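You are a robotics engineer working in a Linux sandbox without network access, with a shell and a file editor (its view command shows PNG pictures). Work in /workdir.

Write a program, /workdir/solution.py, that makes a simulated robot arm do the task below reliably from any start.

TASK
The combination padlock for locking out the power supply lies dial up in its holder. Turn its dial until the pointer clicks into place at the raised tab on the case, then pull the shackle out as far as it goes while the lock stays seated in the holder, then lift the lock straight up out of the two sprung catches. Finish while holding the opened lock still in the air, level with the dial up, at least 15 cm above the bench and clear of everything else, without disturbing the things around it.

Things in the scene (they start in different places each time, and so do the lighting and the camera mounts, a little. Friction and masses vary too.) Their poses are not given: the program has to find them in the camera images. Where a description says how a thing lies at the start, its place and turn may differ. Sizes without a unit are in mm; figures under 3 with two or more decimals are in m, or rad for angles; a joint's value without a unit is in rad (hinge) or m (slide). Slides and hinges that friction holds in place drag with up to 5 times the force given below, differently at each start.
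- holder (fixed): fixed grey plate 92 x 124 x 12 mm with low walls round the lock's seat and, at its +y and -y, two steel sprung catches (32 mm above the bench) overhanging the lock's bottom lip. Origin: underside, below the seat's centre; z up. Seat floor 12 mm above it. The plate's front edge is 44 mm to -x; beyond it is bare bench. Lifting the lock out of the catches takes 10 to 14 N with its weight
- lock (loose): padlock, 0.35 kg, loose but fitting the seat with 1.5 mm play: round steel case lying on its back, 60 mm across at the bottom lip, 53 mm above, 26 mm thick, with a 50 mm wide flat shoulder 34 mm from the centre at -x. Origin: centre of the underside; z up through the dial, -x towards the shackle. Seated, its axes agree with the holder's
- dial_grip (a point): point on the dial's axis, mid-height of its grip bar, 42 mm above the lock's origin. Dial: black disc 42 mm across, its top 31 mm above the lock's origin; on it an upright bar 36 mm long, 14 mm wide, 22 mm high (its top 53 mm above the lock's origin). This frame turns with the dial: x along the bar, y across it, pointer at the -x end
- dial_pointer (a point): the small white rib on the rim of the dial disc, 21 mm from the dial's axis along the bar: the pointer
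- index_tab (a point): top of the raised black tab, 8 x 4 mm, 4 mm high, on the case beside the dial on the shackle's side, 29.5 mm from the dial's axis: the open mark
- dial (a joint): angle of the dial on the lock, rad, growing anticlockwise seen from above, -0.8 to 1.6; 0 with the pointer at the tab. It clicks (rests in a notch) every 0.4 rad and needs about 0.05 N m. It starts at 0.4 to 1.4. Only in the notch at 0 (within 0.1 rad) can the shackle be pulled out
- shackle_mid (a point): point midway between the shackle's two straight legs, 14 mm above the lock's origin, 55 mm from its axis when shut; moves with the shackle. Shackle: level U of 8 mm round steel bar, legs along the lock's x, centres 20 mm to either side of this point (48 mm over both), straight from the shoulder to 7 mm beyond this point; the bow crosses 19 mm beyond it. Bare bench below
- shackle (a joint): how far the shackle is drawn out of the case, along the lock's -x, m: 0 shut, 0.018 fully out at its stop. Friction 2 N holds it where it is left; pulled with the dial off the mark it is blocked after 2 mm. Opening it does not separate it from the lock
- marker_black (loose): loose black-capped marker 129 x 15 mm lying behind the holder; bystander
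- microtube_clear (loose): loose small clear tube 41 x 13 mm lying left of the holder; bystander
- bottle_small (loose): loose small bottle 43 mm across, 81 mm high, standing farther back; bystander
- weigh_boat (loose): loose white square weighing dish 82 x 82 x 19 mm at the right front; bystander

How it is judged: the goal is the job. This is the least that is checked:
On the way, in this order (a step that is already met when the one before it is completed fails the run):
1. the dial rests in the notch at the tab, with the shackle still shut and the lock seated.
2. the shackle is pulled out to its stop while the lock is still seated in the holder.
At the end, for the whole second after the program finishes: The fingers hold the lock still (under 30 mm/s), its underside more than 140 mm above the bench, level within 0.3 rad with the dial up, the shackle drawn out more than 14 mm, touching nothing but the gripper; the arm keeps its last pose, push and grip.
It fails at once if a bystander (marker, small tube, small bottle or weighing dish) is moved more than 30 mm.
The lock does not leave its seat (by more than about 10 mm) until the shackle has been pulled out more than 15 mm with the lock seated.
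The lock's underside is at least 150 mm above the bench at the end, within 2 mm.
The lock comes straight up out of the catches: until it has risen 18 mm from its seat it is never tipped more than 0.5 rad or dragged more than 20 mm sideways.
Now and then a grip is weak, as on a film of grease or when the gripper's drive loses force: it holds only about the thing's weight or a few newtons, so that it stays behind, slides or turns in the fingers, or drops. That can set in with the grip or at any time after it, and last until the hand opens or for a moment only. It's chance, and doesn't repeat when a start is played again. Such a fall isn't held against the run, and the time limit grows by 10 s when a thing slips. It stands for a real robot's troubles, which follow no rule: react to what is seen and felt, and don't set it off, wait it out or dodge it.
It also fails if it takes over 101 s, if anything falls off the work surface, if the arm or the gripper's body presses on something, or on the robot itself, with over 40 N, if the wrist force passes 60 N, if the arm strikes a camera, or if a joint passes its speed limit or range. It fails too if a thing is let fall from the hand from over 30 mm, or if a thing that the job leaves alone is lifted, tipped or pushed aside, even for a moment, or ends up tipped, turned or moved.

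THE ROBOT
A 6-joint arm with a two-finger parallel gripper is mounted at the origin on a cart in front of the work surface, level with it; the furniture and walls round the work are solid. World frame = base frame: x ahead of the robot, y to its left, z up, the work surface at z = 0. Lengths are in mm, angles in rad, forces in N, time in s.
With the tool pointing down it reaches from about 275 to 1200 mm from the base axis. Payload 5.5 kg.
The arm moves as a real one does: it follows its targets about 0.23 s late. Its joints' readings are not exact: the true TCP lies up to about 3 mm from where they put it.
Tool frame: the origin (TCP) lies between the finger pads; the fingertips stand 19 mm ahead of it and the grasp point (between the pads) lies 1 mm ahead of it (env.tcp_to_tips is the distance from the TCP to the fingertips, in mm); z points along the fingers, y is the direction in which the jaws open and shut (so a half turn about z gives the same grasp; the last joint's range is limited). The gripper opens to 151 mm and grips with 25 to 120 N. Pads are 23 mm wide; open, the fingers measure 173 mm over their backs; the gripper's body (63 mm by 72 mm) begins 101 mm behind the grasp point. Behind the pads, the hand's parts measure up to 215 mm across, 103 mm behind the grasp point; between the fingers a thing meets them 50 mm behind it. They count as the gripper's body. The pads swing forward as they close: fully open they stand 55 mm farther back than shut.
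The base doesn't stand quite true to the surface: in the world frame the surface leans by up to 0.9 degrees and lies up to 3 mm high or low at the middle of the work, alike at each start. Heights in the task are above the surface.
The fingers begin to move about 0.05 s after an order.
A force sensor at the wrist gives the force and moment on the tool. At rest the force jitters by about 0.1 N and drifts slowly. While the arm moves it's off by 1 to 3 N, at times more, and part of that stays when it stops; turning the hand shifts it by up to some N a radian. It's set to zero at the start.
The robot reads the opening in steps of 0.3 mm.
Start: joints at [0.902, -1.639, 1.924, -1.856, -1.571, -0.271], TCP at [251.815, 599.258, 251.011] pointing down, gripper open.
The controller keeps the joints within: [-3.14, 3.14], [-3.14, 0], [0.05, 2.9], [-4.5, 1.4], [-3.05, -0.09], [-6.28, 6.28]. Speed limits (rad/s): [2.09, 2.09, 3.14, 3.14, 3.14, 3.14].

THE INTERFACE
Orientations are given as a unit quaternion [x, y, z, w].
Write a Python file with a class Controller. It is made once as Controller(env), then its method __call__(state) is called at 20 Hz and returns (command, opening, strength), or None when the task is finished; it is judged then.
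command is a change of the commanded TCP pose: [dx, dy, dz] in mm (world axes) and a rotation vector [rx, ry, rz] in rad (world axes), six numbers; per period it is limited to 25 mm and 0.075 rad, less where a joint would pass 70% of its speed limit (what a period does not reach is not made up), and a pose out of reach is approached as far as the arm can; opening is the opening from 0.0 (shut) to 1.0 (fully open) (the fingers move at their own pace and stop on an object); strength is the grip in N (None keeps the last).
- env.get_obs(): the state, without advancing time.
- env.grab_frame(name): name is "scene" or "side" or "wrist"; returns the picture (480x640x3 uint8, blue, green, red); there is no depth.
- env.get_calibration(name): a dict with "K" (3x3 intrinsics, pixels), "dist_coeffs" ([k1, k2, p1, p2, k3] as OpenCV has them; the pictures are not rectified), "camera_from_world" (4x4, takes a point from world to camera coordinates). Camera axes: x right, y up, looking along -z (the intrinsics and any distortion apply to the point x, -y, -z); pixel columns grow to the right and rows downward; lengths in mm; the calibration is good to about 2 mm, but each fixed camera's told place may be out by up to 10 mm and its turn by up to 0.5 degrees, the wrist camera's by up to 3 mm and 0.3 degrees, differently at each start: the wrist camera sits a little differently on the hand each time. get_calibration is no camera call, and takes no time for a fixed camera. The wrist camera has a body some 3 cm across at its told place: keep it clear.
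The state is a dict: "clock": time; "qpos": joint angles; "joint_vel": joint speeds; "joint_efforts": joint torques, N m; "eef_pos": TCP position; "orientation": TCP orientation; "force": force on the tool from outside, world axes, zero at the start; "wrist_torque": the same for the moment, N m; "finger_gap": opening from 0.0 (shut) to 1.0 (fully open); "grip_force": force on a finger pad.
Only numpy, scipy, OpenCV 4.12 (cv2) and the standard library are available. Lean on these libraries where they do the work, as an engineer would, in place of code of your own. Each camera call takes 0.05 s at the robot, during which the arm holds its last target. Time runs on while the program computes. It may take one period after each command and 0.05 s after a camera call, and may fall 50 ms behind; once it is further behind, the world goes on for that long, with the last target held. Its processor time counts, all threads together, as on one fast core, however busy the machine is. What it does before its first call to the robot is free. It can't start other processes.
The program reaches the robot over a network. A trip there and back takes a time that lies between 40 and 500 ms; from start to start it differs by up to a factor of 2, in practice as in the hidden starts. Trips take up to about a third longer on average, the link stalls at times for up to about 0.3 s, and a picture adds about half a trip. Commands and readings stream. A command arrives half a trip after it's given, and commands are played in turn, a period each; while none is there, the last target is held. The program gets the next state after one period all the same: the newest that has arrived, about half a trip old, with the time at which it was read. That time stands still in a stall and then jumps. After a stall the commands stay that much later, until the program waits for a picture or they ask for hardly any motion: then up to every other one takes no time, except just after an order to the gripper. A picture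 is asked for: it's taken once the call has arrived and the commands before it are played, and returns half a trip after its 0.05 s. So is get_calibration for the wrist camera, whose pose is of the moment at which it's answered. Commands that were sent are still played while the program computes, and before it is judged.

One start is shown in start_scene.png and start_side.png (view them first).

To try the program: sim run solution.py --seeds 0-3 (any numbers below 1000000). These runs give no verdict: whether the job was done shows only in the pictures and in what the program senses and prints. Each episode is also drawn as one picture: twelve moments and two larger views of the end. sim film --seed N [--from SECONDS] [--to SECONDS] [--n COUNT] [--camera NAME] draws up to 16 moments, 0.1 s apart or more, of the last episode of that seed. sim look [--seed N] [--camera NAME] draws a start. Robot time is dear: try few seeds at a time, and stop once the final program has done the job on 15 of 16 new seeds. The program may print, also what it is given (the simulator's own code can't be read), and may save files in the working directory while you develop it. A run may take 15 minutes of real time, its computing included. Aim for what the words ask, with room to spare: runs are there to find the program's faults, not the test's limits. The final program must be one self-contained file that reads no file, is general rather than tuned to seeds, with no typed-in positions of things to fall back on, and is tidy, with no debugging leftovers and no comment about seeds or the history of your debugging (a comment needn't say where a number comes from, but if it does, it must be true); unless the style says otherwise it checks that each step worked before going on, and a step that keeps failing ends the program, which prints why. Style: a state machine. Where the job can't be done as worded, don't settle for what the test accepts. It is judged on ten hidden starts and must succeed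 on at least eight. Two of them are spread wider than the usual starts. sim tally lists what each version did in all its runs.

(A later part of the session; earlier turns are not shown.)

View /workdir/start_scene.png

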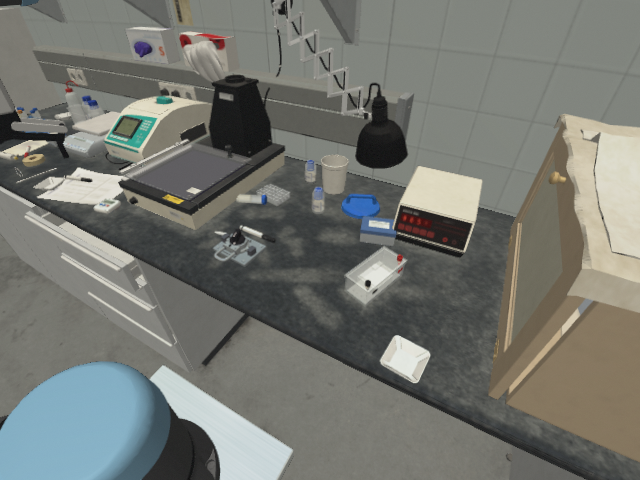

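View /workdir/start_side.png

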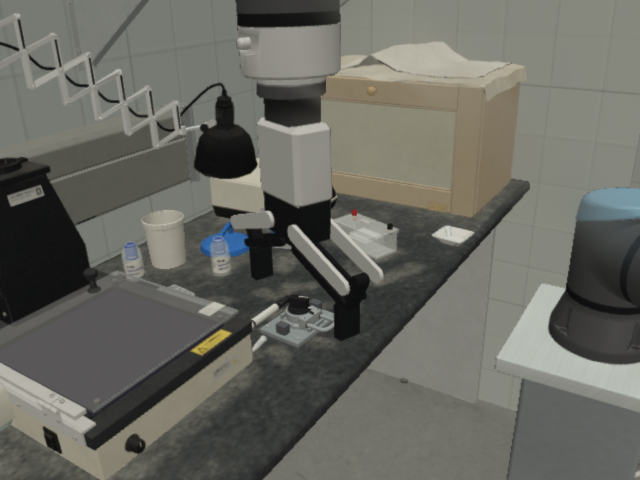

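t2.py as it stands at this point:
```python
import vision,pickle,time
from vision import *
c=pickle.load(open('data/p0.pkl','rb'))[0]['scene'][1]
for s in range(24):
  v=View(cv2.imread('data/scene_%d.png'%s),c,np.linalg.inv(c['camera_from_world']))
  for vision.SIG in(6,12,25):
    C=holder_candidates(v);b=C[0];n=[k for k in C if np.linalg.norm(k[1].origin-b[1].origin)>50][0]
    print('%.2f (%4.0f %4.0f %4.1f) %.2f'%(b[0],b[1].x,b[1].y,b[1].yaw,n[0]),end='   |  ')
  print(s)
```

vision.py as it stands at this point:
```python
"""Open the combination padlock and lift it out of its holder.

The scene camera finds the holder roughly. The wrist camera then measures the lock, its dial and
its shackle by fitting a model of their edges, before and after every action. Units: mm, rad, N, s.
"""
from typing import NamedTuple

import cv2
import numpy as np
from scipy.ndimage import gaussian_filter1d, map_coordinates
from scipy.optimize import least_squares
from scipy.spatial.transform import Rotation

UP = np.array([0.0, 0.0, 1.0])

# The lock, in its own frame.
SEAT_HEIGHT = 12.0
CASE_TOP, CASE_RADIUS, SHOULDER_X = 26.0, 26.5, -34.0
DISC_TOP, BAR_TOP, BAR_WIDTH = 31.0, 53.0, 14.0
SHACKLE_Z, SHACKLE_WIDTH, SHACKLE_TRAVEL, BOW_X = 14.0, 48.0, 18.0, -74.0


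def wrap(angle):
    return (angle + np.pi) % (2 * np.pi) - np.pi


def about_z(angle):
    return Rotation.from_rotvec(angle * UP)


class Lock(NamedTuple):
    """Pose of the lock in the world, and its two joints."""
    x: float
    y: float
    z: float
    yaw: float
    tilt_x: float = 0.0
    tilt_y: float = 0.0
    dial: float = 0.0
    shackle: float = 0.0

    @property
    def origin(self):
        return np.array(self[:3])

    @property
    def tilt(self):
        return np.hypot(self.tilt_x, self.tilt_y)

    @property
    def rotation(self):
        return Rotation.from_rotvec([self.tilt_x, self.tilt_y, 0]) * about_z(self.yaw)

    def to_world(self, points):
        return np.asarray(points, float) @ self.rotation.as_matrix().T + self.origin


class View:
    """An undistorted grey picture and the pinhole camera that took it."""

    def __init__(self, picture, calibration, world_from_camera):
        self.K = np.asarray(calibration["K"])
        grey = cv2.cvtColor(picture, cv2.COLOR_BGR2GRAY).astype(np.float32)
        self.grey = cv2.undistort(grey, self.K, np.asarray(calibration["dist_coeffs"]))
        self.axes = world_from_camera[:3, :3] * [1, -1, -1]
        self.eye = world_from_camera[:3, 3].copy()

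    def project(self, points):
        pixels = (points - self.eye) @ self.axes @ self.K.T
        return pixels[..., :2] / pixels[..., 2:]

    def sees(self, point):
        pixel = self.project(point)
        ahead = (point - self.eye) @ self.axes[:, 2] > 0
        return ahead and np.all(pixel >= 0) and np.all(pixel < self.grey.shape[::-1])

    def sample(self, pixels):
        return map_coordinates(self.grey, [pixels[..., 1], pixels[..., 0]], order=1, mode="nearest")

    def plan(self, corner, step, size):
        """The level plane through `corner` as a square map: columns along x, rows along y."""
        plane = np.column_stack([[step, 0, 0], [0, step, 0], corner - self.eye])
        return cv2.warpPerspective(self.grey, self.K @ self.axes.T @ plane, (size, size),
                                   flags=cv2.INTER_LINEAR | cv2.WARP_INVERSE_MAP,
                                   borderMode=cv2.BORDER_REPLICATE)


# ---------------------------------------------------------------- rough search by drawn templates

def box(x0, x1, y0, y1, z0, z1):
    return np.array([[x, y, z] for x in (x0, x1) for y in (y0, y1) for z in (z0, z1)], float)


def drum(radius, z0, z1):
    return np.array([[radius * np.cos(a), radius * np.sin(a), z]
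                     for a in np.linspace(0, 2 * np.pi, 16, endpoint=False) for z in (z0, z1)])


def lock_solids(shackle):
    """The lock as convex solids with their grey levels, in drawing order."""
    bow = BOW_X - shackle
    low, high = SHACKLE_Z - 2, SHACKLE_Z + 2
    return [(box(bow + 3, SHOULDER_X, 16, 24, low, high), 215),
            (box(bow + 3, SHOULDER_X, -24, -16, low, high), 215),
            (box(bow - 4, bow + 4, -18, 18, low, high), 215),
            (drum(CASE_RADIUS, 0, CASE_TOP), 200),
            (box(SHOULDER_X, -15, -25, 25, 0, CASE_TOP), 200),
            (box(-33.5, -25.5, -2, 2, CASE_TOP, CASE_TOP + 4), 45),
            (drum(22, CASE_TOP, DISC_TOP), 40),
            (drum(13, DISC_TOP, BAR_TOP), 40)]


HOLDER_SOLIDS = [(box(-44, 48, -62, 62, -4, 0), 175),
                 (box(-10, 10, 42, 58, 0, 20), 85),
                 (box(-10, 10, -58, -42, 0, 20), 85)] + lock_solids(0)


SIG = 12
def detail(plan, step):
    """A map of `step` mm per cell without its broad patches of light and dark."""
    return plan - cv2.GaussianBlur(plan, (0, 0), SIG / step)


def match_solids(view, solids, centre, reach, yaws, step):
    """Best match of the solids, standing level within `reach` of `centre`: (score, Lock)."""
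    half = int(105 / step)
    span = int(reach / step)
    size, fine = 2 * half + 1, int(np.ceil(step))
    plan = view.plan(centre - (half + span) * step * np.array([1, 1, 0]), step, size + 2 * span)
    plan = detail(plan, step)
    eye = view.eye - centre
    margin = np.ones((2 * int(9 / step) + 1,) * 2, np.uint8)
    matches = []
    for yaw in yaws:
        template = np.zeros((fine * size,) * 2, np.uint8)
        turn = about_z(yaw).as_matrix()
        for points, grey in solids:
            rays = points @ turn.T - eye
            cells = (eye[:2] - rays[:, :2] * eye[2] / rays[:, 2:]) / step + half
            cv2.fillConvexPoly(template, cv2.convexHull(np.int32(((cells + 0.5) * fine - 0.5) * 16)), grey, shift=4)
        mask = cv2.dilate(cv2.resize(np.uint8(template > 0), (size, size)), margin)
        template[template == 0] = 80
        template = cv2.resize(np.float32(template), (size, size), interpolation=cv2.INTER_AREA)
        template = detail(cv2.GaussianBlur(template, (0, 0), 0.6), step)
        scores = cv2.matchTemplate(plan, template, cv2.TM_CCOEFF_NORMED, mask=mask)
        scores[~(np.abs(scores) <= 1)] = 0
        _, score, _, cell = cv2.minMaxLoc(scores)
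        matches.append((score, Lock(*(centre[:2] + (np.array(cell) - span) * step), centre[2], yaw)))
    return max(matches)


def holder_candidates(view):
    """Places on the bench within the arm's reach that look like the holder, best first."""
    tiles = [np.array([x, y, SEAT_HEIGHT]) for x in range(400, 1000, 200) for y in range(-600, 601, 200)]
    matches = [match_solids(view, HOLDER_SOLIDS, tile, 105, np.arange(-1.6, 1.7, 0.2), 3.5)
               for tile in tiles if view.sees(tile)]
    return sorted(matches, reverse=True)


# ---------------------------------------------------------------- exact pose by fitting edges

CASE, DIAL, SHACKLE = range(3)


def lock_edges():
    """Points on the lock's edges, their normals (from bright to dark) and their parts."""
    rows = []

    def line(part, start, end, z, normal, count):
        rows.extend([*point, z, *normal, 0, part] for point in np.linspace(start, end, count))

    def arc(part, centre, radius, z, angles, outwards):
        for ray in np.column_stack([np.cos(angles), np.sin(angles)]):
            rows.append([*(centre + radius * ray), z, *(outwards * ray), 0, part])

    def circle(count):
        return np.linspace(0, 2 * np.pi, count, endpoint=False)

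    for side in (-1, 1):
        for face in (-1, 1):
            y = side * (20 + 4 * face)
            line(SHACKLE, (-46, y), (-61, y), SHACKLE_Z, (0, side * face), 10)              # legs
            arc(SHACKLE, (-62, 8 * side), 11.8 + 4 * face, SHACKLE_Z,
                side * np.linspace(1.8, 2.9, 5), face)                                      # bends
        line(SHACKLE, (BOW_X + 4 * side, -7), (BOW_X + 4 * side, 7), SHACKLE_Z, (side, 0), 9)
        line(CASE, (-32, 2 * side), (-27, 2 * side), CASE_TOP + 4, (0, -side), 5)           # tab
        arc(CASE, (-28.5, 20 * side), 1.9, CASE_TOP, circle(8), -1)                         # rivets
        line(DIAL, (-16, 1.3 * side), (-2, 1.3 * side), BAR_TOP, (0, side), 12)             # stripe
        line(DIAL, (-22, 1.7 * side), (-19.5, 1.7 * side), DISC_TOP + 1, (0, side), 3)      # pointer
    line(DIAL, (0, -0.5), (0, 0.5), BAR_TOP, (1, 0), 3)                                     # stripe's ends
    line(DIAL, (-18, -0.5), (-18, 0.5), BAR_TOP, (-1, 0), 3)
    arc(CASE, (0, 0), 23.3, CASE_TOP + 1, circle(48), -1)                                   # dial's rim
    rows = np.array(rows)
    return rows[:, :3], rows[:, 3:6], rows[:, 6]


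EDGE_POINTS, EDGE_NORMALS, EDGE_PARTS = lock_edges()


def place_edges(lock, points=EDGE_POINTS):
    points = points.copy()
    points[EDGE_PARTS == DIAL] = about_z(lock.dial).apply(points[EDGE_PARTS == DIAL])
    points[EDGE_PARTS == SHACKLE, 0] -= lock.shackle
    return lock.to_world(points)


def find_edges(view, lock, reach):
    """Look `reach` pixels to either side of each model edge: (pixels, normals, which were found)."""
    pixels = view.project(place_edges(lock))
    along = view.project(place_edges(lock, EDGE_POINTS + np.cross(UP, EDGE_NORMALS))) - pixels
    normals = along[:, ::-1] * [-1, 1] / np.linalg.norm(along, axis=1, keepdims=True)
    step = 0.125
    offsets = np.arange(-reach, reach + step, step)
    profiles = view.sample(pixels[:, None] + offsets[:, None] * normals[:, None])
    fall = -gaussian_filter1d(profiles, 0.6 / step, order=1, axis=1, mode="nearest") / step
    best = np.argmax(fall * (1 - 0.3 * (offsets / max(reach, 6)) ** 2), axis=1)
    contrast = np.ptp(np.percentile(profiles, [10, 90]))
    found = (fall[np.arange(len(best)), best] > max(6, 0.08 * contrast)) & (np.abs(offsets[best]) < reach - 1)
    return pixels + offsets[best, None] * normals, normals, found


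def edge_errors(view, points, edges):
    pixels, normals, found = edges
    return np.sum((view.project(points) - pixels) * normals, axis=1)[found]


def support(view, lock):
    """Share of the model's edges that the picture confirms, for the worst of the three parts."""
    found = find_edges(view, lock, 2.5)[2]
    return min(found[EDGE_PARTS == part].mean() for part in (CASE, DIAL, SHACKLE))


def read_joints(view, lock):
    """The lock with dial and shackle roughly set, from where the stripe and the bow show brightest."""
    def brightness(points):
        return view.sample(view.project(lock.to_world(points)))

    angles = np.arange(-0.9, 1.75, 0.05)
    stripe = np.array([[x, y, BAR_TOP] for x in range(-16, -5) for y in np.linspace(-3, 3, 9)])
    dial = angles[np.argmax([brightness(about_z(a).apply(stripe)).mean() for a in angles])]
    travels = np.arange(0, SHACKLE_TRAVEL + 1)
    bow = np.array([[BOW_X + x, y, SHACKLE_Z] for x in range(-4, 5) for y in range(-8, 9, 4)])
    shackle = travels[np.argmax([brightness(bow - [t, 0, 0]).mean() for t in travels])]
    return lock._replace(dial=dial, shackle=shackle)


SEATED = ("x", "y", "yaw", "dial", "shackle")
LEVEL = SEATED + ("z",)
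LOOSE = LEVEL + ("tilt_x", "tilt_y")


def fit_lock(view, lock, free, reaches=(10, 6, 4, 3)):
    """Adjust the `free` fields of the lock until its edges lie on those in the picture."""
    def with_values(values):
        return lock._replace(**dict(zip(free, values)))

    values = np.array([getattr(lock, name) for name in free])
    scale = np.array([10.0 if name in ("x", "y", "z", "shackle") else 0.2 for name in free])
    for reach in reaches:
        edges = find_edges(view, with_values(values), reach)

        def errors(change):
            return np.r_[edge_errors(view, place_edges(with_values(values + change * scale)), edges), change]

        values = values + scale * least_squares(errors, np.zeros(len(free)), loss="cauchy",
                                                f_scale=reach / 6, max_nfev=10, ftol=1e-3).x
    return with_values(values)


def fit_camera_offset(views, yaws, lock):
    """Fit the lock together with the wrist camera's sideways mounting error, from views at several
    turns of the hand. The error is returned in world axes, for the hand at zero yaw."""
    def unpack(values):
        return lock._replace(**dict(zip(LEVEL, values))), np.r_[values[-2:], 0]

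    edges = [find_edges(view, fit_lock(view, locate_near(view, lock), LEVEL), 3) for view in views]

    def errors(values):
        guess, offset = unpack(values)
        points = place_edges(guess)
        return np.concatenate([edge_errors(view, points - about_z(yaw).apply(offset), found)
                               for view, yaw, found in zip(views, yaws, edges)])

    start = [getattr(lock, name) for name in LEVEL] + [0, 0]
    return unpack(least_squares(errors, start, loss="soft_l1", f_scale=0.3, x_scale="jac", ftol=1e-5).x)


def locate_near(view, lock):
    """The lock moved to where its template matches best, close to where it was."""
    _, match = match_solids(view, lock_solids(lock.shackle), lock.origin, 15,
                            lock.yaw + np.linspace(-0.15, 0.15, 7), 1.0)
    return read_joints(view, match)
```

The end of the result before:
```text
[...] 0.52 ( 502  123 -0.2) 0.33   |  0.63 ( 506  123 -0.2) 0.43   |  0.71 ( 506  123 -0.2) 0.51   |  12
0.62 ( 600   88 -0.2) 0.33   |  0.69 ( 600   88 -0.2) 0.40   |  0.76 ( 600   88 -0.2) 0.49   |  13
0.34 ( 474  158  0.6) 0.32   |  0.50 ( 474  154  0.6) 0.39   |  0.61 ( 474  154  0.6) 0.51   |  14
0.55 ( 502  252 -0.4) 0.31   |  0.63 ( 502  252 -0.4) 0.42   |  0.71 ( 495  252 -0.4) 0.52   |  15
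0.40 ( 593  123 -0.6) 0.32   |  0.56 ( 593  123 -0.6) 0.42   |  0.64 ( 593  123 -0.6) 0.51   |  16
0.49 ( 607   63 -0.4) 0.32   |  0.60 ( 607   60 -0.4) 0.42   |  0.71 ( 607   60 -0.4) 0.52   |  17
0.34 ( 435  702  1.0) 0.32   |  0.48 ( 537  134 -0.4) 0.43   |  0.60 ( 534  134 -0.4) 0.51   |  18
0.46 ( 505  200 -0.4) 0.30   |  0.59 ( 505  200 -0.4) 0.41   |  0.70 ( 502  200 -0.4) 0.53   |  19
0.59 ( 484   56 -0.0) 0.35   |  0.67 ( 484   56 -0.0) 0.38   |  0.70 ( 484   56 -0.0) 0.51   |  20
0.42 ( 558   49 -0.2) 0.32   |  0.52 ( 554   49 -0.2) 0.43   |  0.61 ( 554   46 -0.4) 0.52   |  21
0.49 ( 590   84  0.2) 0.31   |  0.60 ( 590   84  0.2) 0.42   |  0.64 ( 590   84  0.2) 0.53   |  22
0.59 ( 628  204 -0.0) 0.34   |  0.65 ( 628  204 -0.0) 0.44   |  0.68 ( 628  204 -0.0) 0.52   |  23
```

```bash
cd /workdir; python3 - <<'E'
s=open('vision.py').read()
s=s.replace("SIG = 12\n","").replace("SIG / step","12 / step")
s=s.replace('''    return sorted(matches, reverse=True)
''','''    matches = [match_solids(view, HOLDER_SOLIDS, match.origin, 15, match.yaw + np.linspace(-0.2, 0.2, 9), 2.0)
               for _, match in sorted(matches, reverse=True)[:8]]
    return sorted(matches, reverse=True)
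''')
s=s.replace("CASE_TOP + 4, (0, -side)","CASE_TOP + 1, (0, -side)").replace("23.3, CASE_TOP + 1","23.0, CASE_TOP + 1")
open('vision.py','w').write(s)
E
sed -i 's/in(6,12,25)/in(12,)/' t2.py; python3 t2.py
cat > ctl.py <<'E'


# ---------------------------------------------------------------- the arm

PERIOD = 0.05
FULL_GAP = 151.0
FINGER_LINK = 80.0
POINTING_DOWN = Rotation.from_rotvec([np.pi, 0, 0])


class Arm:
    """Motion, gripper and cameras. The generators yield one command per period.

    A pose is [x, y, z, yaw, tilt_x, tilt_y] of the TCP; the yaw is that of the camera's side.
    """

    def __init__(self, env):
        self.env = env
        self.state = env.get_obs()
        self.opening, self.strength = 1.0, 40.0
        ahead = Rotation.from_quat(self.state["orientation"]).apply([1, 0, 0])
        self.pose = np.r_[self.state["eef_pos"], np.arctan2(ahead[1], ahead[0]), 0, 0]
        self.calibration = env.get_calibration("wrist")
        self.hand_from_camera = np.linalg.inv(self.calibration["camera_from_world"] @ self.world_from_hand())

    @property
    def force(self):
        return np.array(self.state["force"])

    @property
    def gap(self):
        return self.state["finger_gap"] * FULL_GAP

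    @staticmethod
    def orientation(pose):
        return Lock(*pose).rotation * POINTING_DOWN

    def world_from_hand(self):
        matrix = np.eye(4)
        matrix[:3, :3] = Rotation.from_quat(self.state["orientation"]).as_matrix()
        matrix[:3, 3] = self.state["eef_pos"]
        return matrix

    def tip_reach(self, gap):
        """How far the fingertips stand ahead of the TCP at this gap."""
        return self.env.tcp_to_tips - FINGER_LINK + np.sqrt(FINGER_LINK ** 2 - (gap / 2) ** 2)

    def scene_view(self):
        calibration = self.env.get_calibration("scene")
        return View(self.env.grab_frame("scene"), calibration, np.linalg.inv(calibration["camera_from_world"]))

    def wrist_view(self):
        picture = self.env.grab_frame("wrist")
        self.state = self.env.get_obs()
        return View(picture, self.calibration, self.world_from_hand() @ self.hand_from_camera)

    def step_to(self, pose):
        turn = self.orientation(pose) * self.orientation(self.pose).inv()
        command = np.r_[pose[:3] - self.pose[:3], turn.as_rotvec()]
        self.pose = np.array(pose)
        return command

    def wait(self, seconds):
        """Hold still; returns the mean force."""
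        forces = []
        for _ in range(round(seconds / PERIOD)):
            yield np.zeros(6)
            forces.append(self.force)
        return np.mean(forces, axis=0)

    def wait_until(self, condition, timeout):
        for _ in range(round(timeout / PERIOD)):
            if condition():
                return True
            yield np.zeros(6)
        return False

    def move(self, pose, speed=200.0, turn_speed=0.8, abort=None):
        """Move smoothly at these mean speeds; returns False if `abort` cut the move short."""
        start, change = self.pose, pose - self.pose
        distance = np.linalg.norm(change[:3])
        seconds = max(distance / speed, np.sqrt(distance / 200), np.linalg.norm(change[3:]) / turn_speed, 0.2)
        for phase in np.linspace(0, np.pi, int(seconds / PERIOD) + 2)[1:]:
            if abort and abort():
                return False
            yield self.step_to(start + change * (1 - np.cos(phase)) / 2)
        return True

    def settle(self):
        """Wait until the readings show the arm at rest at its target."""
        def arrived():
            turn = Rotation.from_quat(self.state["orientation"]) * self.orientation(self.pose).inv()
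            return (np.linalg.norm(self.state["eef_pos"] - self.pose[:3]) < 0.6 and turn.magnitude() < 0.005
                    and np.abs(self.state["joint_vel"]).max() < 0.005)

        return (yield from self.wait_until(arrived, 2.0))

    def set_gap(self, gap):
        self.opening = gap / FULL_GAP

    def open(self, gap):
        self.set_gap(gap)
        return (yield from self.wait_until(lambda: abs(self.gap - gap) < 2, 3.0))

    def grip(self, width, strength):
        """Close the fingers; returns whether they stopped on a thing of this width."""
        self.opening, self.strength = 0.0, strength
        yield from self.wait_until(lambda: self.gap < width + 2, 2.5)
        yield from self.wait(0.4)
        return abs(self.gap - width) < 3


def hand_pose(lock, point, turn=0.0):
    return np.r_[lock.to_world(point), lock.yaw + np.pi + turn, lock.tilt_x, lock.tilt_y]
E
cat > exp.py <<'E'

import pickle
np.set_printoptions(precision=3,suppress=True,linewidth=160)
class Controller:
    def __init__(s,env):
        s.arm=Arm(env);s.g=s.run();s.log=[];s.V=[]
    def __call__(s,st):
        a=s.arm;a.state=st;s.log.append((st,a.pose.copy()));c=next(s.g,None)
        if c is None: pickle.dump((s.log,[vars(v) for v in s.V]),open('data/e.pkl','wb'));return None
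        return c,a.opening,a.strength
    def look(s,l,free=SEATED):
        v=s.arm.wrist_view();s.V.append(v);l=fit_lock(v,locate_near(v,l),free);print(s.arm.state['clock'],np.array(l),np.array(fit_lock(v,l,LOOSE)),support(v,l),s.arm.gap,s.arm.force);return l
    def go(s,p,**k):
        yield from s.arm.move(p,**k);yield from s.arm.settle()
    def run(s):
        a=s.arm;l=holder_candidates(a.scene_view())[0][1]
        yield from s.go(hand_pose(l,[0,0,210]));l=s.look(l)
        ys=[]
        for t in(-.7,0,1.2):
            yield from s.go(hand_pose(l,[0,0,70],t));s.look(l,LEVEL);ys.append(a.pose[3])
        l,off=fit_camera_offset(s.V[-3:],ys,l);print(np.array(l),off);a.hand_from_camera[:3,3]+=POINTING_DOWN.apply(off)
        yield from s.go(hand_pose(l,[0,0,85],l.dial));yield from a.open(36)
        yield from s.go(hand_pose(l,[0,0,37+a.tip_reach(14)],l.dial),speed=30)
        print((yield from a.grip(14,40)));s.look(l)
        yield from s.go(hand_pose(l,[0,0,37+a.tip_reach(14)],0),turn_speed=.5);s.look(l)
        yield from a.open(36);a.set_gap(151)
        yield from s.go(hand_pose(l,[0,0,70]));yield from a.open(151);l=s.look(l)
        yield from s.go(hand_pose(l,[-58,0,70]));yield from a.open(68)
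        z=5+a.tip_reach(48)
        yield from s.go(hand_pose(l,[-58,0,z]),speed=30)
        print((yield from a.grip(48,30)));s.look(l);f0=yield from a.wait(.3)
        yield from s.go(hand_pose(l,[-58-14,0,z]),speed=8)
        ex=l.rotation.apply([1,0,0]);f1=yield from a.wait(.2)
        for d in np.arange(14,24,.075):
            yield a.step_to(hand_pose(l,[-58-d,0,z]))
            if (a.force-f0)@ex>14:break
        print(d);yield from a.wait(1);s.look(l._replace(shackle=18))
        yield from a.open(68);yield from a.move(hand_pose(l,[-76,0,85]));a.set_gap(151)
        yield from s.go(hand_pose(l,[0,0,85]));l=s.look(l._replace(shackle=18))
        yield from s.go(hand_pose(l,[-4,0,85],-np.pi/2));l=s.look(l)
        yield from a.open(78);z=13+a.tip_reach(60)
        yield from s.go(hand_pose(l,[-3.75,0,z],-np.pi/2),speed=20)
        print((yield from a.grip(60.5,80)));s.look(l)
        yield from a.move(hand_pose(l,[-3.75,0,z+25],-np.pi/2),speed=20)
        yield from s.go(hand_pose(l,[-3.75,0,z+170],-np.pi/2),speed=100);s.look(l._replace(z=l.z+170))
        yield from a.wait(.5)
E
cat > plot.py <<'E'
import pickle,sys,numpy as np,cv2
L,V=pickle.load(open(sys.argv[1],'rb'))[:2]
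t=np.array([s['clock'] for s,_ in L]);t0,t1=(float(sys.argv[2]),float(sys.argv[3])) if len(sys.argv)>2 else (0,t[-1])
k=(t>=t0)&(t<=t1);o=[]
for nm,Y in[('force',[s['force'] for s,_ in L]),('tz',[[s['wrist_torque'][2]] for s,_ in L]),('gap,grip',[[s['finger_gap']*151,s['grip_force']] for s,_ in L]),('pos',[s['eef_pos'] for s,p in L])]:
    Y=np.array(Y)[k]
    if nm=='pos':Y=Y-Y[0]
    im=np.full((260,1500,3),255,'u1');lo,hi=Y.min(),Y.max()+1e-6
    for x in range(int(t0)+1,int(t1)+1):
        u=int((x-t0)/(t1-t0)*1499);im[:,u]=225;cv2.putText(im,str(x),(u,255),0,.35,(0,0,0))
    for y in np.linspace(lo,hi,6):
        u=int(240-(y-lo)/(hi-lo)*225);im[u]=225;cv2.putText(im,'%.2f'%y,(0,u),0,.4,(0,0,0))
    for y,c in zip(Y.T,[(0,0,255),(0,160,0),(255,0,0)]):cv2.polylines(im,[np.int32(np.c_[(t[k]-t0)/(t1-t0)*1499,240-(y-lo)/(hi-lo)*225])],False,c)
    cv2.putText(im,nm,(70,14),0,.5,(0,0,0));o.append(im)
cv2.imwrite('m2.png',np.vstack(o))
I=[cv2.resize(v['grey'].clip(0,255).astype('u1'),(400,300)) for v in V][-16:]
I+=[I[0]*0]*(-len(I)%4);cv2.imwrite('m.png',np.vstack([np.hstack(I[i:i+4]) for i in range(0,len(I),4)]))
E
cat vision.py ctl.py exp.py > e1.py; sim run e1.py --seeds 0; python3 plot.py data/e.pkl 14 60
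```

View /workdir/m.png

View /workdir/m2.png

```text
0.70 ( 618  128 -0.2) 0.40   |  0
0.63 ( 449  210  0.6) 0.39   |  1
0.66 ( 624  144 -0.1) 0.39   |  2
0.57 ( 536   33 -0.4) 0.38   |  3
0.72 ( 546   62 -0.5) 0.38   |  4
0.60 ( 419  141 -0.2) 0.40   |  5
0.65 ( 438   59 -0.1) 0.40   |  6
0.50 ( 548  179 -0.2) 0.38   |  7
0.49 ( 528  174  0.2) 0.38   |  8
0.65 ( 596   86  0.4) 0.38   |  9
0.66 ( 542  124 -0.6) 0.37   |  10
0.59 ( 590    8 -0.7) 0.37   |  11
0.70 ( 506  127 -0.2) 0.38   |  12
0.71 ( 600   84 -0.2) 0.41   |  13
0.52 ( 472  158  0.6) 0.37   |  14
0.67 ( 498  250 -0.5) 0.38   |  15
0.60 ( 595  127 -0.6) 0.39   |  16
0.64 ( 607   62 -0.3) 0.39   |  17
0.52 ( 537  136 -0.4) 0.41   |  18
0.62 ( 505  202 -0.4) 0.38   |  19
0.69 ( 482   56 -0.0) 0.33   |  20
0.58 ( 556   45 -0.3) 0.39   |  21
0.57 ( 592   82  0.2) 0.38   |  22
0.65 ( 626  202 -0.1) 0.38   |  23
seed 0: ran (67.01 s, 2.81 s of it while the program computed)
  peaks (forces smoothed over 0.04 s; joint_speed as a share of its limit): {'wrist_N': 22.28, 'joint_speed': 0.47}
  printed:
    6.6167 [617.256 124.611  12.     -0.19    0.      0.      1.213   0.675] [617.247 124.755  11.634  -0.189   0.006   0.002   1.207   0.686] 0.9864864864864865 151.07610079575596 [-0.772 -0.267 -0.074]
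    9.2917 [615.632 123.265  14.9    -0.19    0.      0.      1.209   0.067] [615.463 123.276  14.566  -0.19    0.002   0.006   1.204  -0.025] 0.75 151.07610079575596 [-0.563 -0.202  0.029]
    11.9583 [616.471 125.587  14.489  -0.191   0.      0.      1.209   0.097] [616.386 125.818  13.831  -0.189   0.008   0.006   1.206   0.087] 0.9594594594594594 151.07610079575596 [-0.803 -0.568 -0.013]
    15.225 [613.91  129.132  13.894  -0.196   0.      0.      1.201   0.148] [614.13  129.41   13.669  -0.194   0.007  -0.005   1.201   0.316] 0.918918918918919 151.07610079575596 [-0.481 -1.128  0.327]
    [612.577 125.442  14.611  -0.192   0.      0.      1.205   0.067] [3.768 0.891 0.   ]
    True
    21.4 [613.018 125.406  14.611  -0.193   0.      0.      1.205  -0.009] [613.452 125.799  13.93   -0.193   0.007  -0.009   1.207   0.378] 0.6621621621621622 11.19082228116711 [-0.992 -0.555  5.8  ]
    26.5583 [613.571 125.399  14.611  -0.324   0.      0.      0.135  -0.05 ] [614.053 125.411  14.27   -0.322   0.001  -0.012   0.132   0.211] 0.7297297297297297 11.19082228116711 [3.041 0.568 1.961]
    29.3417 [613.718 125.374  14.611  -0.304   0.      0.      0.103  -0.009] [613.957 125.395  13.303  -0.303   0.004   0.002   0.102   0.212] 0.9324324324324325 151.07610079575596 [-0.646 -0.432 -0.003]
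    True
    35.9917 [613.71  125.812  14.611  -0.299   0.      0.      0.109  -0.163] [614.676 125.268  12.78   -0.3     0.002   0.001   0.103   0.402] 0.5675675675675675 46.03497347480106 [-2.529 -0.207  4.343]
    21.649999999999928
    47.1167 [613.159 126.146  14.611  -0.295   0.      0.      0.101  18.208] [614.16  124.048  13.016  -0.305  -0.048  -0.001   0.108  18.602] 0.16666666666666666 45.780636604774536 [15.585 -6.484 -5.674]
    50.5917 [613.44  125.698  14.611  -0.291   0.      0.      0.105  18.073] [613.617 125.704  13.662  -0.29    0.003   0.001   0.104  18.3  ] 0.918918918918919 151.07610079575596 [-0.883 -0.523  0.172]
    54.25 [613.528 125.934  14.611  -0.291   0.      0.      0.127  18.328] [613.478 126.385  14.195  -0.288   0.016   0.001   0.105  18.217] 0.8055555555555556 151.07610079575596 [-0.016  0.216  0.236]
    False
    60.3667 [614.415 126.236  14.611  -0.289   0.      0.      1.694  18.439] [614.227 125.38   13.346  -0.29   -0.017   0.      1.699  19.285] 0.25 56.97145888594165 [-5.726  0.738 17.757]
    64.7083 [613.806 126.504 184.611  -0.29    0.      0.      0.119  17.914] [613.693 126.719 183.23   -0.287   0.017  -0.003   0.113  18.299] 0.6025641025641025 56.71712201591512 [ 0.139  0.063 -3.477]
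seed 0 drawn, picture: /workdir/pics/film_3_0.png
1 run
```

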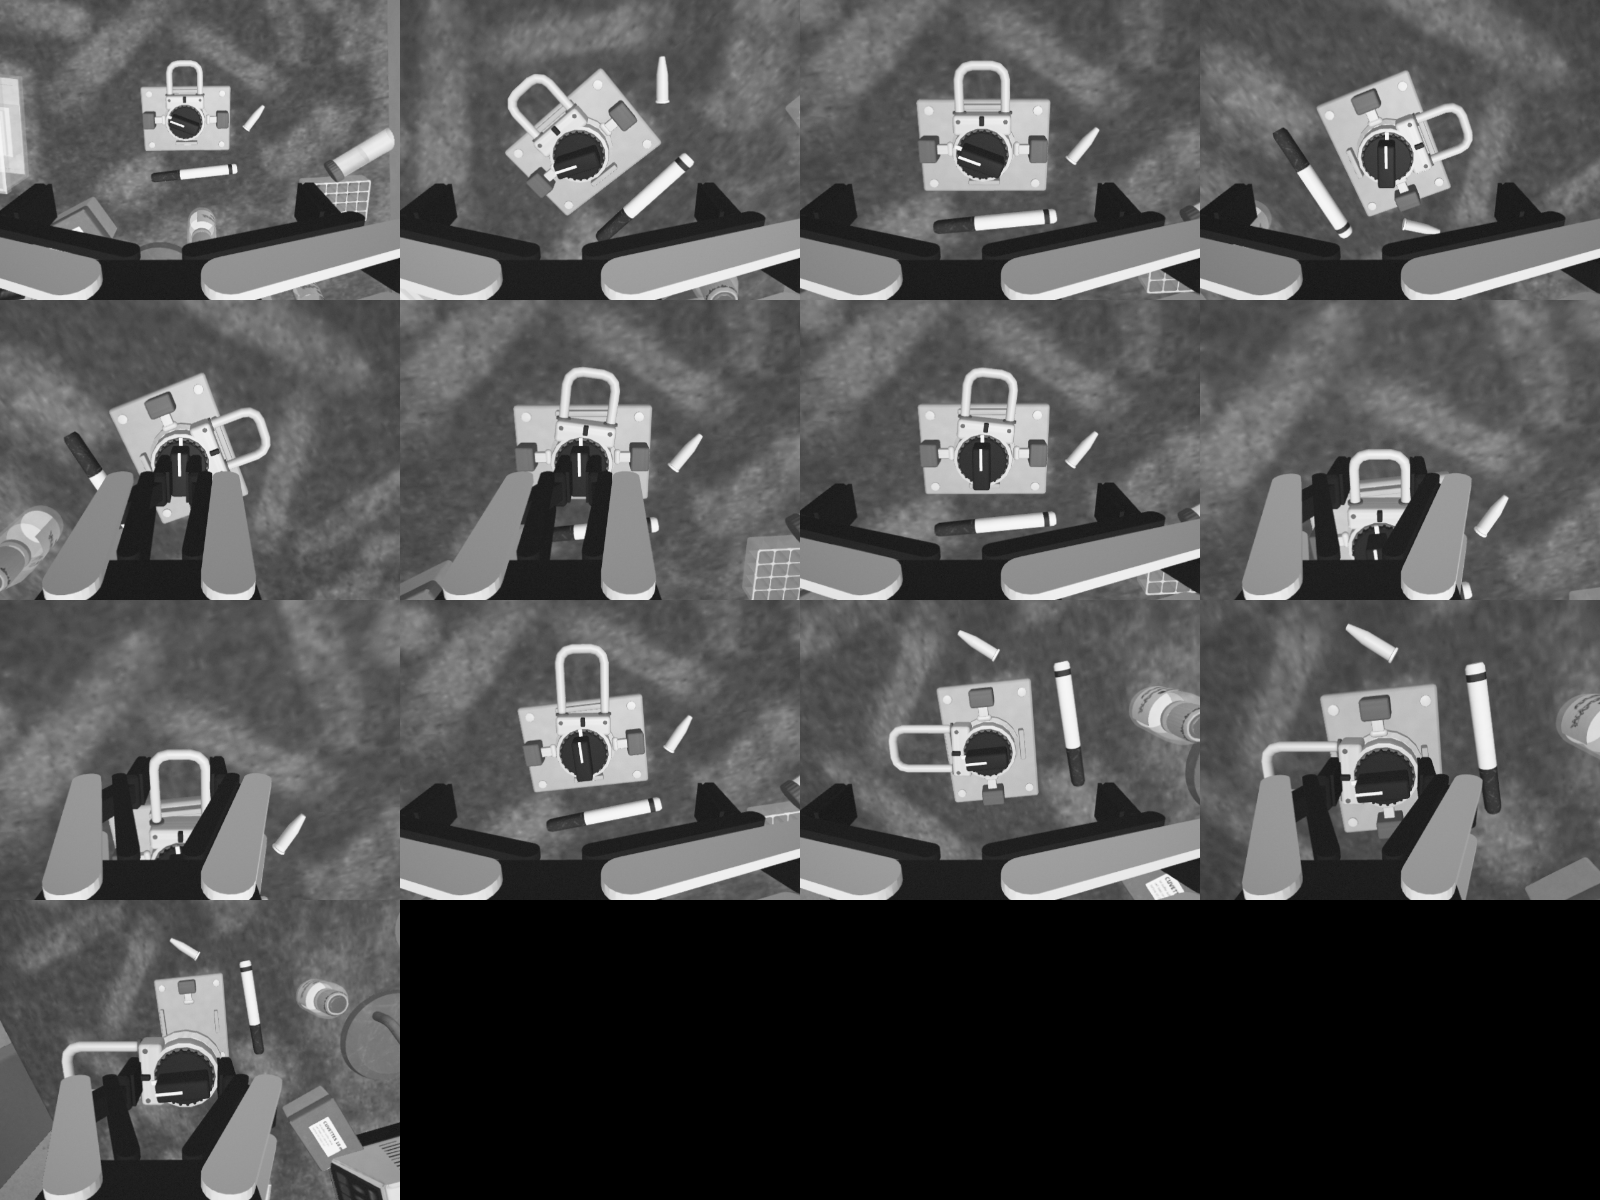

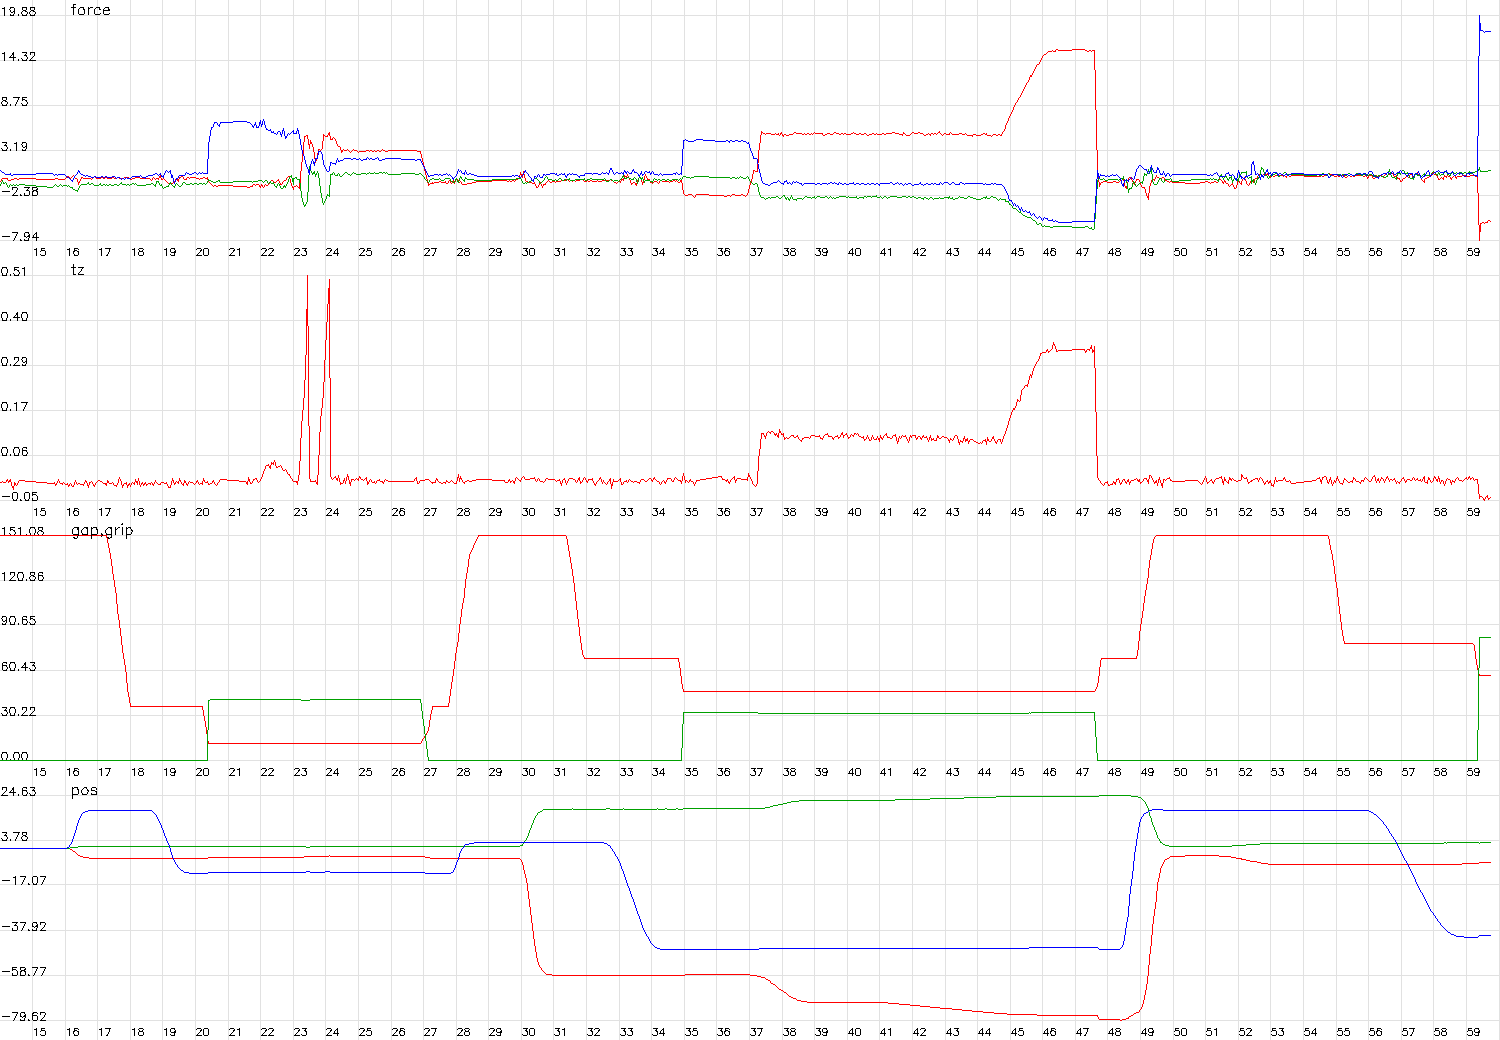

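```bash
cd /workdir; python3 - <<'E'
import pickle,numpy as np
L,V=pickle.load(open('data/e.pkl','rb'))
for s,p in L:
    if 21.8<s['clock']<24.8: print('%.2f %.3f %.3f %.3f'%(s['clock'],s['qpos'][0]-s['qpos'][5]-np.pi+.192,p[3]-np.pi+.192,s['wrist_torque'][2]),s['force'].round(1))
for s,p in L[::3]:
    if 60<s['clock']<65 or 46.5<s['clock']<47.2 or 25<s['clock']<25.6 or 39.5<s['clock']<40: print('%.2f'%s['clock'],(s['eef_pos']-p[:3]).round(2),s['eef_pos'][2].round(1),s['force'].round(1),abs(s['joint_vel']).max().round(4))
E
sim film --seed 0 --from 22 --to 24.5 --n 12 --camera wrist
```

```text
21.85 1.205 1.145 0.002 [-1.3 -0.8  6.6]
21.88 1.205 1.127 0.003 [-1.1 -0.7  6. ]
21.94 1.205 1.107 -0.007 [-1.1 -0.6  6. ]
22.00 1.205 1.085 -0.001 [-1.4 -0.6  6.8]
22.02 1.204 1.061 0.003 [-1.1 -0.6  6. ]
22.10 1.201 1.035 0.017 [-1.5 -0.8  7. ]
22.14 1.198 1.007 0.029 [-1.1 -0.6  6.1]
22.19 1.193 0.978 0.034 [-1.3 -0.6  5.8]
22.24 1.186 0.947 0.039 [-1.  -1.   5.7]
22.30 1.175 0.915 0.027 [-0.7 -0.7  5.7]
22.34 1.165 0.881 0.041 [-0.5 -0.9  5.4]
22.38 1.154 0.846 0.038 [-0.7 -0.9  5.5]
22.42 1.145 0.811 0.048 [-0.8 -1.1  5.2]
22.48 1.122 0.774 0.030 [-0.7 -1.4  5.2]
22.53 1.103 0.737 0.032 [-0.5 -1.   5.5]
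22.60 1.074 0.699 0.035 [-1.1 -1.3  5.4]
22.64 1.055 0.660 0.033 [-1.  -1.6  4.9]
22.69 1.029 0.622 0.022 [-0.7 -1.4  5.9]
22.74 1.002 0.583 0.023 [-0.6 -1.2  5.4]
22.77 0.983 0.545 0.025 [-0.6 -1.5  4.6]
22.84 0.942 0.506 0.013 [-0.1 -0.7  5.2]
22.88 0.921 0.468 0.012 [-0.1 -0.3  5.1]
22.93 0.883 0.431 0.002 [-1.1  0.1  5.4]
23.00 0.837 0.394 -0.006 [-1.7 -1.   5.6]
23.02 0.826 0.359 -0.006 [-1.4 -0.3  5.2]
23.10 0.768 0.324 -0.005 [-1.2 -0.2  5.2]
23.14 0.738 0.290 -0.013 [-1.3 -0.4  5.9]
23.19 0.702 0.258 0.018 [-1.6 -0.5  4.9]
23.25 0.658 0.227 0.132 [ 1.3 -2.4  3.5]
23.27 0.639 0.198 0.157 [ 2.  -3.1  2.9]
23.34 0.589 0.170 0.218 [ 4.9 -3.8  2.3]
23.39 0.551 0.144 0.343 [ 5.  -3.4  1.2]
23.44 0.513 0.120 0.512 [ 4.9 -3.   1. ]
23.49 0.476 0.098 0.009 [3.3 1.1 0.2]
23.54 0.439 0.078 -0.006 [4.3 0.7 1.3]
23.60 0.397 0.060 -0.005 [3.9 0.1 2. ]
23.64 0.367 0.044 -0.004 [2.7 0.5 1.3]
23.69 0.333 0.031 -0.004 [ 1.6 -0.   2.1]
23.74 0.300 0.020 -0.013 [2.4 0.5 2.2]
23.78 0.273 0.011 0.033 [3.2 0.3 3. ]
23.84 0.237 0.005 0.147 [ 3.1 -1.9  3. ]
23.89 0.207 0.001 0.190 [ 3.3 -3.1  2.6]
23.93 0.184 0.000 0.216 [ 5.1 -3.5  1.4]
23.99 0.154 0.000 0.325 [ 4.8 -3.   1. ]
24.05 0.126 0.000 0.419 [ 4.9 -2.4  0.5]
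24.10 0.104 0.000 0.500 [ 5.4 -2.5  0.7]
24.14 0.088 0.000 0.009 [4.5 0.2 1.7]
24.20 0.068 0.000 -0.001 [4.5 0.2 1.5]
24.23 0.057 0.000 0.002 [4.7 0.4 1.5]
24.29 0.042 0.000 0.008 [4.5 0.1 1.4]
24.35 0.029 0.000 -0.002 [3.7 0.  2.2]
24.39 0.021 0.000 0.010 [3.6 0.2 1.8]
24.44 0.014 0.000 -0.011 [ 3.5 -0.1  1.9]
24.48 0.011 0.000 -0.011 [ 2.8 -0.1  1.9]
24.55 0.006 0.000 -0.008 [3.2 0.1 2. ]
24.58 0.005 0.000 0.002 [3.2 0.2 2.2]
24.62 0.003 0.000 -0.009 [3.2 0.4 2.1]
24.68 0.002 0.000 0.014 [3.2 0.3 2.1]
24.74 0.001 0.000 -0.014 [2.9 0.1 2.1]
24.79 0.001 0.000 -0.001 [3.  0.1 2.1]
25.15 [0.78 0.02 0.55] 70.9 [3.  0.2 2. ] 0.001
25.29 [0.78 0.02 0.55] 70.9 [3.1 0.3 2.2] 0.0012
25.44 [0.79 0.02 0.55] 70.9 [3.  0.3 2. ] 0.0003
25.59 [0.79 0.02 0.55] 70.9 [3.1 0.3 2.2] 0.0027
39.59 [ 0.84 -0.22  0.47] 35.4 [ 5.2 -2.7 -1. ] 0.0029
39.73 [ 0.84 -0.22  0.47] 35.4 [ 5.2 -2.6 -1. ] 0.0008
39.88 [ 0.84 -0.22  0.47] 35.4 [ 5.1 -2.6 -1. ] 0.0005
60.59 [0.63 0.   0.03] 41.6 [-5.7  0.5 17.6] 0.0005
60.75 [ 0.62 -0.   -2.31] 41.6 [-5.7  0.5 17.7] 0.001
60.92 [ 0.62  0.   -5.86] 41.6 [-5.6  0.5 17.7] 0.0008
61.06 [ 6.000e-01  1.000e-02 -1.009e+01] 41.7 [-2.6  0.5 11. ] 0.0018
61.21 [-7.000e-02  1.000e-02 -1.433e+01] 41.9 [-0.1  0.1 -3.8] 0.0273
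61.36 [ -0.45  -0.05 -16.66] 43.7 [ 2.5 -0.4 -8.2] 0.0392
61.51 [ -0.47  -0.03 -16.53] 47.0 [ 0.5 -0.6 -6.5] 0.0543
61.67 [-4.800e-01 -1.000e-02 -1.413e+01] 51.3 [-0.3 -0.3 -4.4] 0.0592
61.82 [-1.700e-01 -1.000e-02 -1.039e+01] 55.8 [-0.2  0.2 -3.5] 0.0613
61.96 [ -0.28   0.02 -13.03] 59.4 [ 0.2  0.7 -3.4] 0.0528
62.10 [-2.700e-01  2.000e-02 -2.321e+01] 62.4 [-0.1  0.2 -3.3] 0.0364
62.27 [-2.700e-01  3.000e-02 -3.974e+01] 64.6 [-0.   0.4 -3.4] 0.0197
62.42 [-3.90e-01  3.00e-02 -5.99e+01] 66.6 [-0.4  0.4 -3.8] 0.0559
62.57 [-4.400e-01  3.000e-02 -7.692e+01] 73.1 [-0.1 -0.5 -3.9] 0.1329
62.70 [-3.800e-01  3.000e-02 -8.845e+01] 83.8 [ 0.6  0.7 -4.1] 0.2064
62.86 [-2.100e-01  1.000e-02 -8.893e+01] 102.0 [ 0.2 -0.3 -3.8] 0.2713
63.01 [-5.000e-02  1.000e-02 -8.102e+01] 123.1 [-0.7  0.2 -3.9] 0.3029
63.16 [  0.07   0.   -64.66] 145.7 [-0.1  0.6 -3.4] 0.3046
63.30 [  0.12   0.   -44.41] 166.4 [ 1.   0.5 -4.3] 0.2745
63.45 [  0.11   0.   -25.44] 185.3 [-0.2  1.3 -1.9] 0.2208
63.61 [ 3.000e-02  1.000e-02 -1.084e+01] 199.9 [ 0.6 -0.3 -3.5] 0.1363
63.75 [-0.04  0.01 -3.79] 207.0 [ 0.5  0.3 -3.6] 0.0588
63.92 [-0.19  0.02 -1.12] 209.7 [-0.1  0.4 -3.4] 0.0149
64.07 [-0.25  0.03 -0.55] 210.2 [-0.   0.2 -3.4] 0.0049
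64.92 [-0.27  0.03 -0.35] 210.4 [-0.   0.3 -3.5] 0.0019
picture: /workdir/pics/part_0_0.png
```

View /workdir/pics/part_0_0.png

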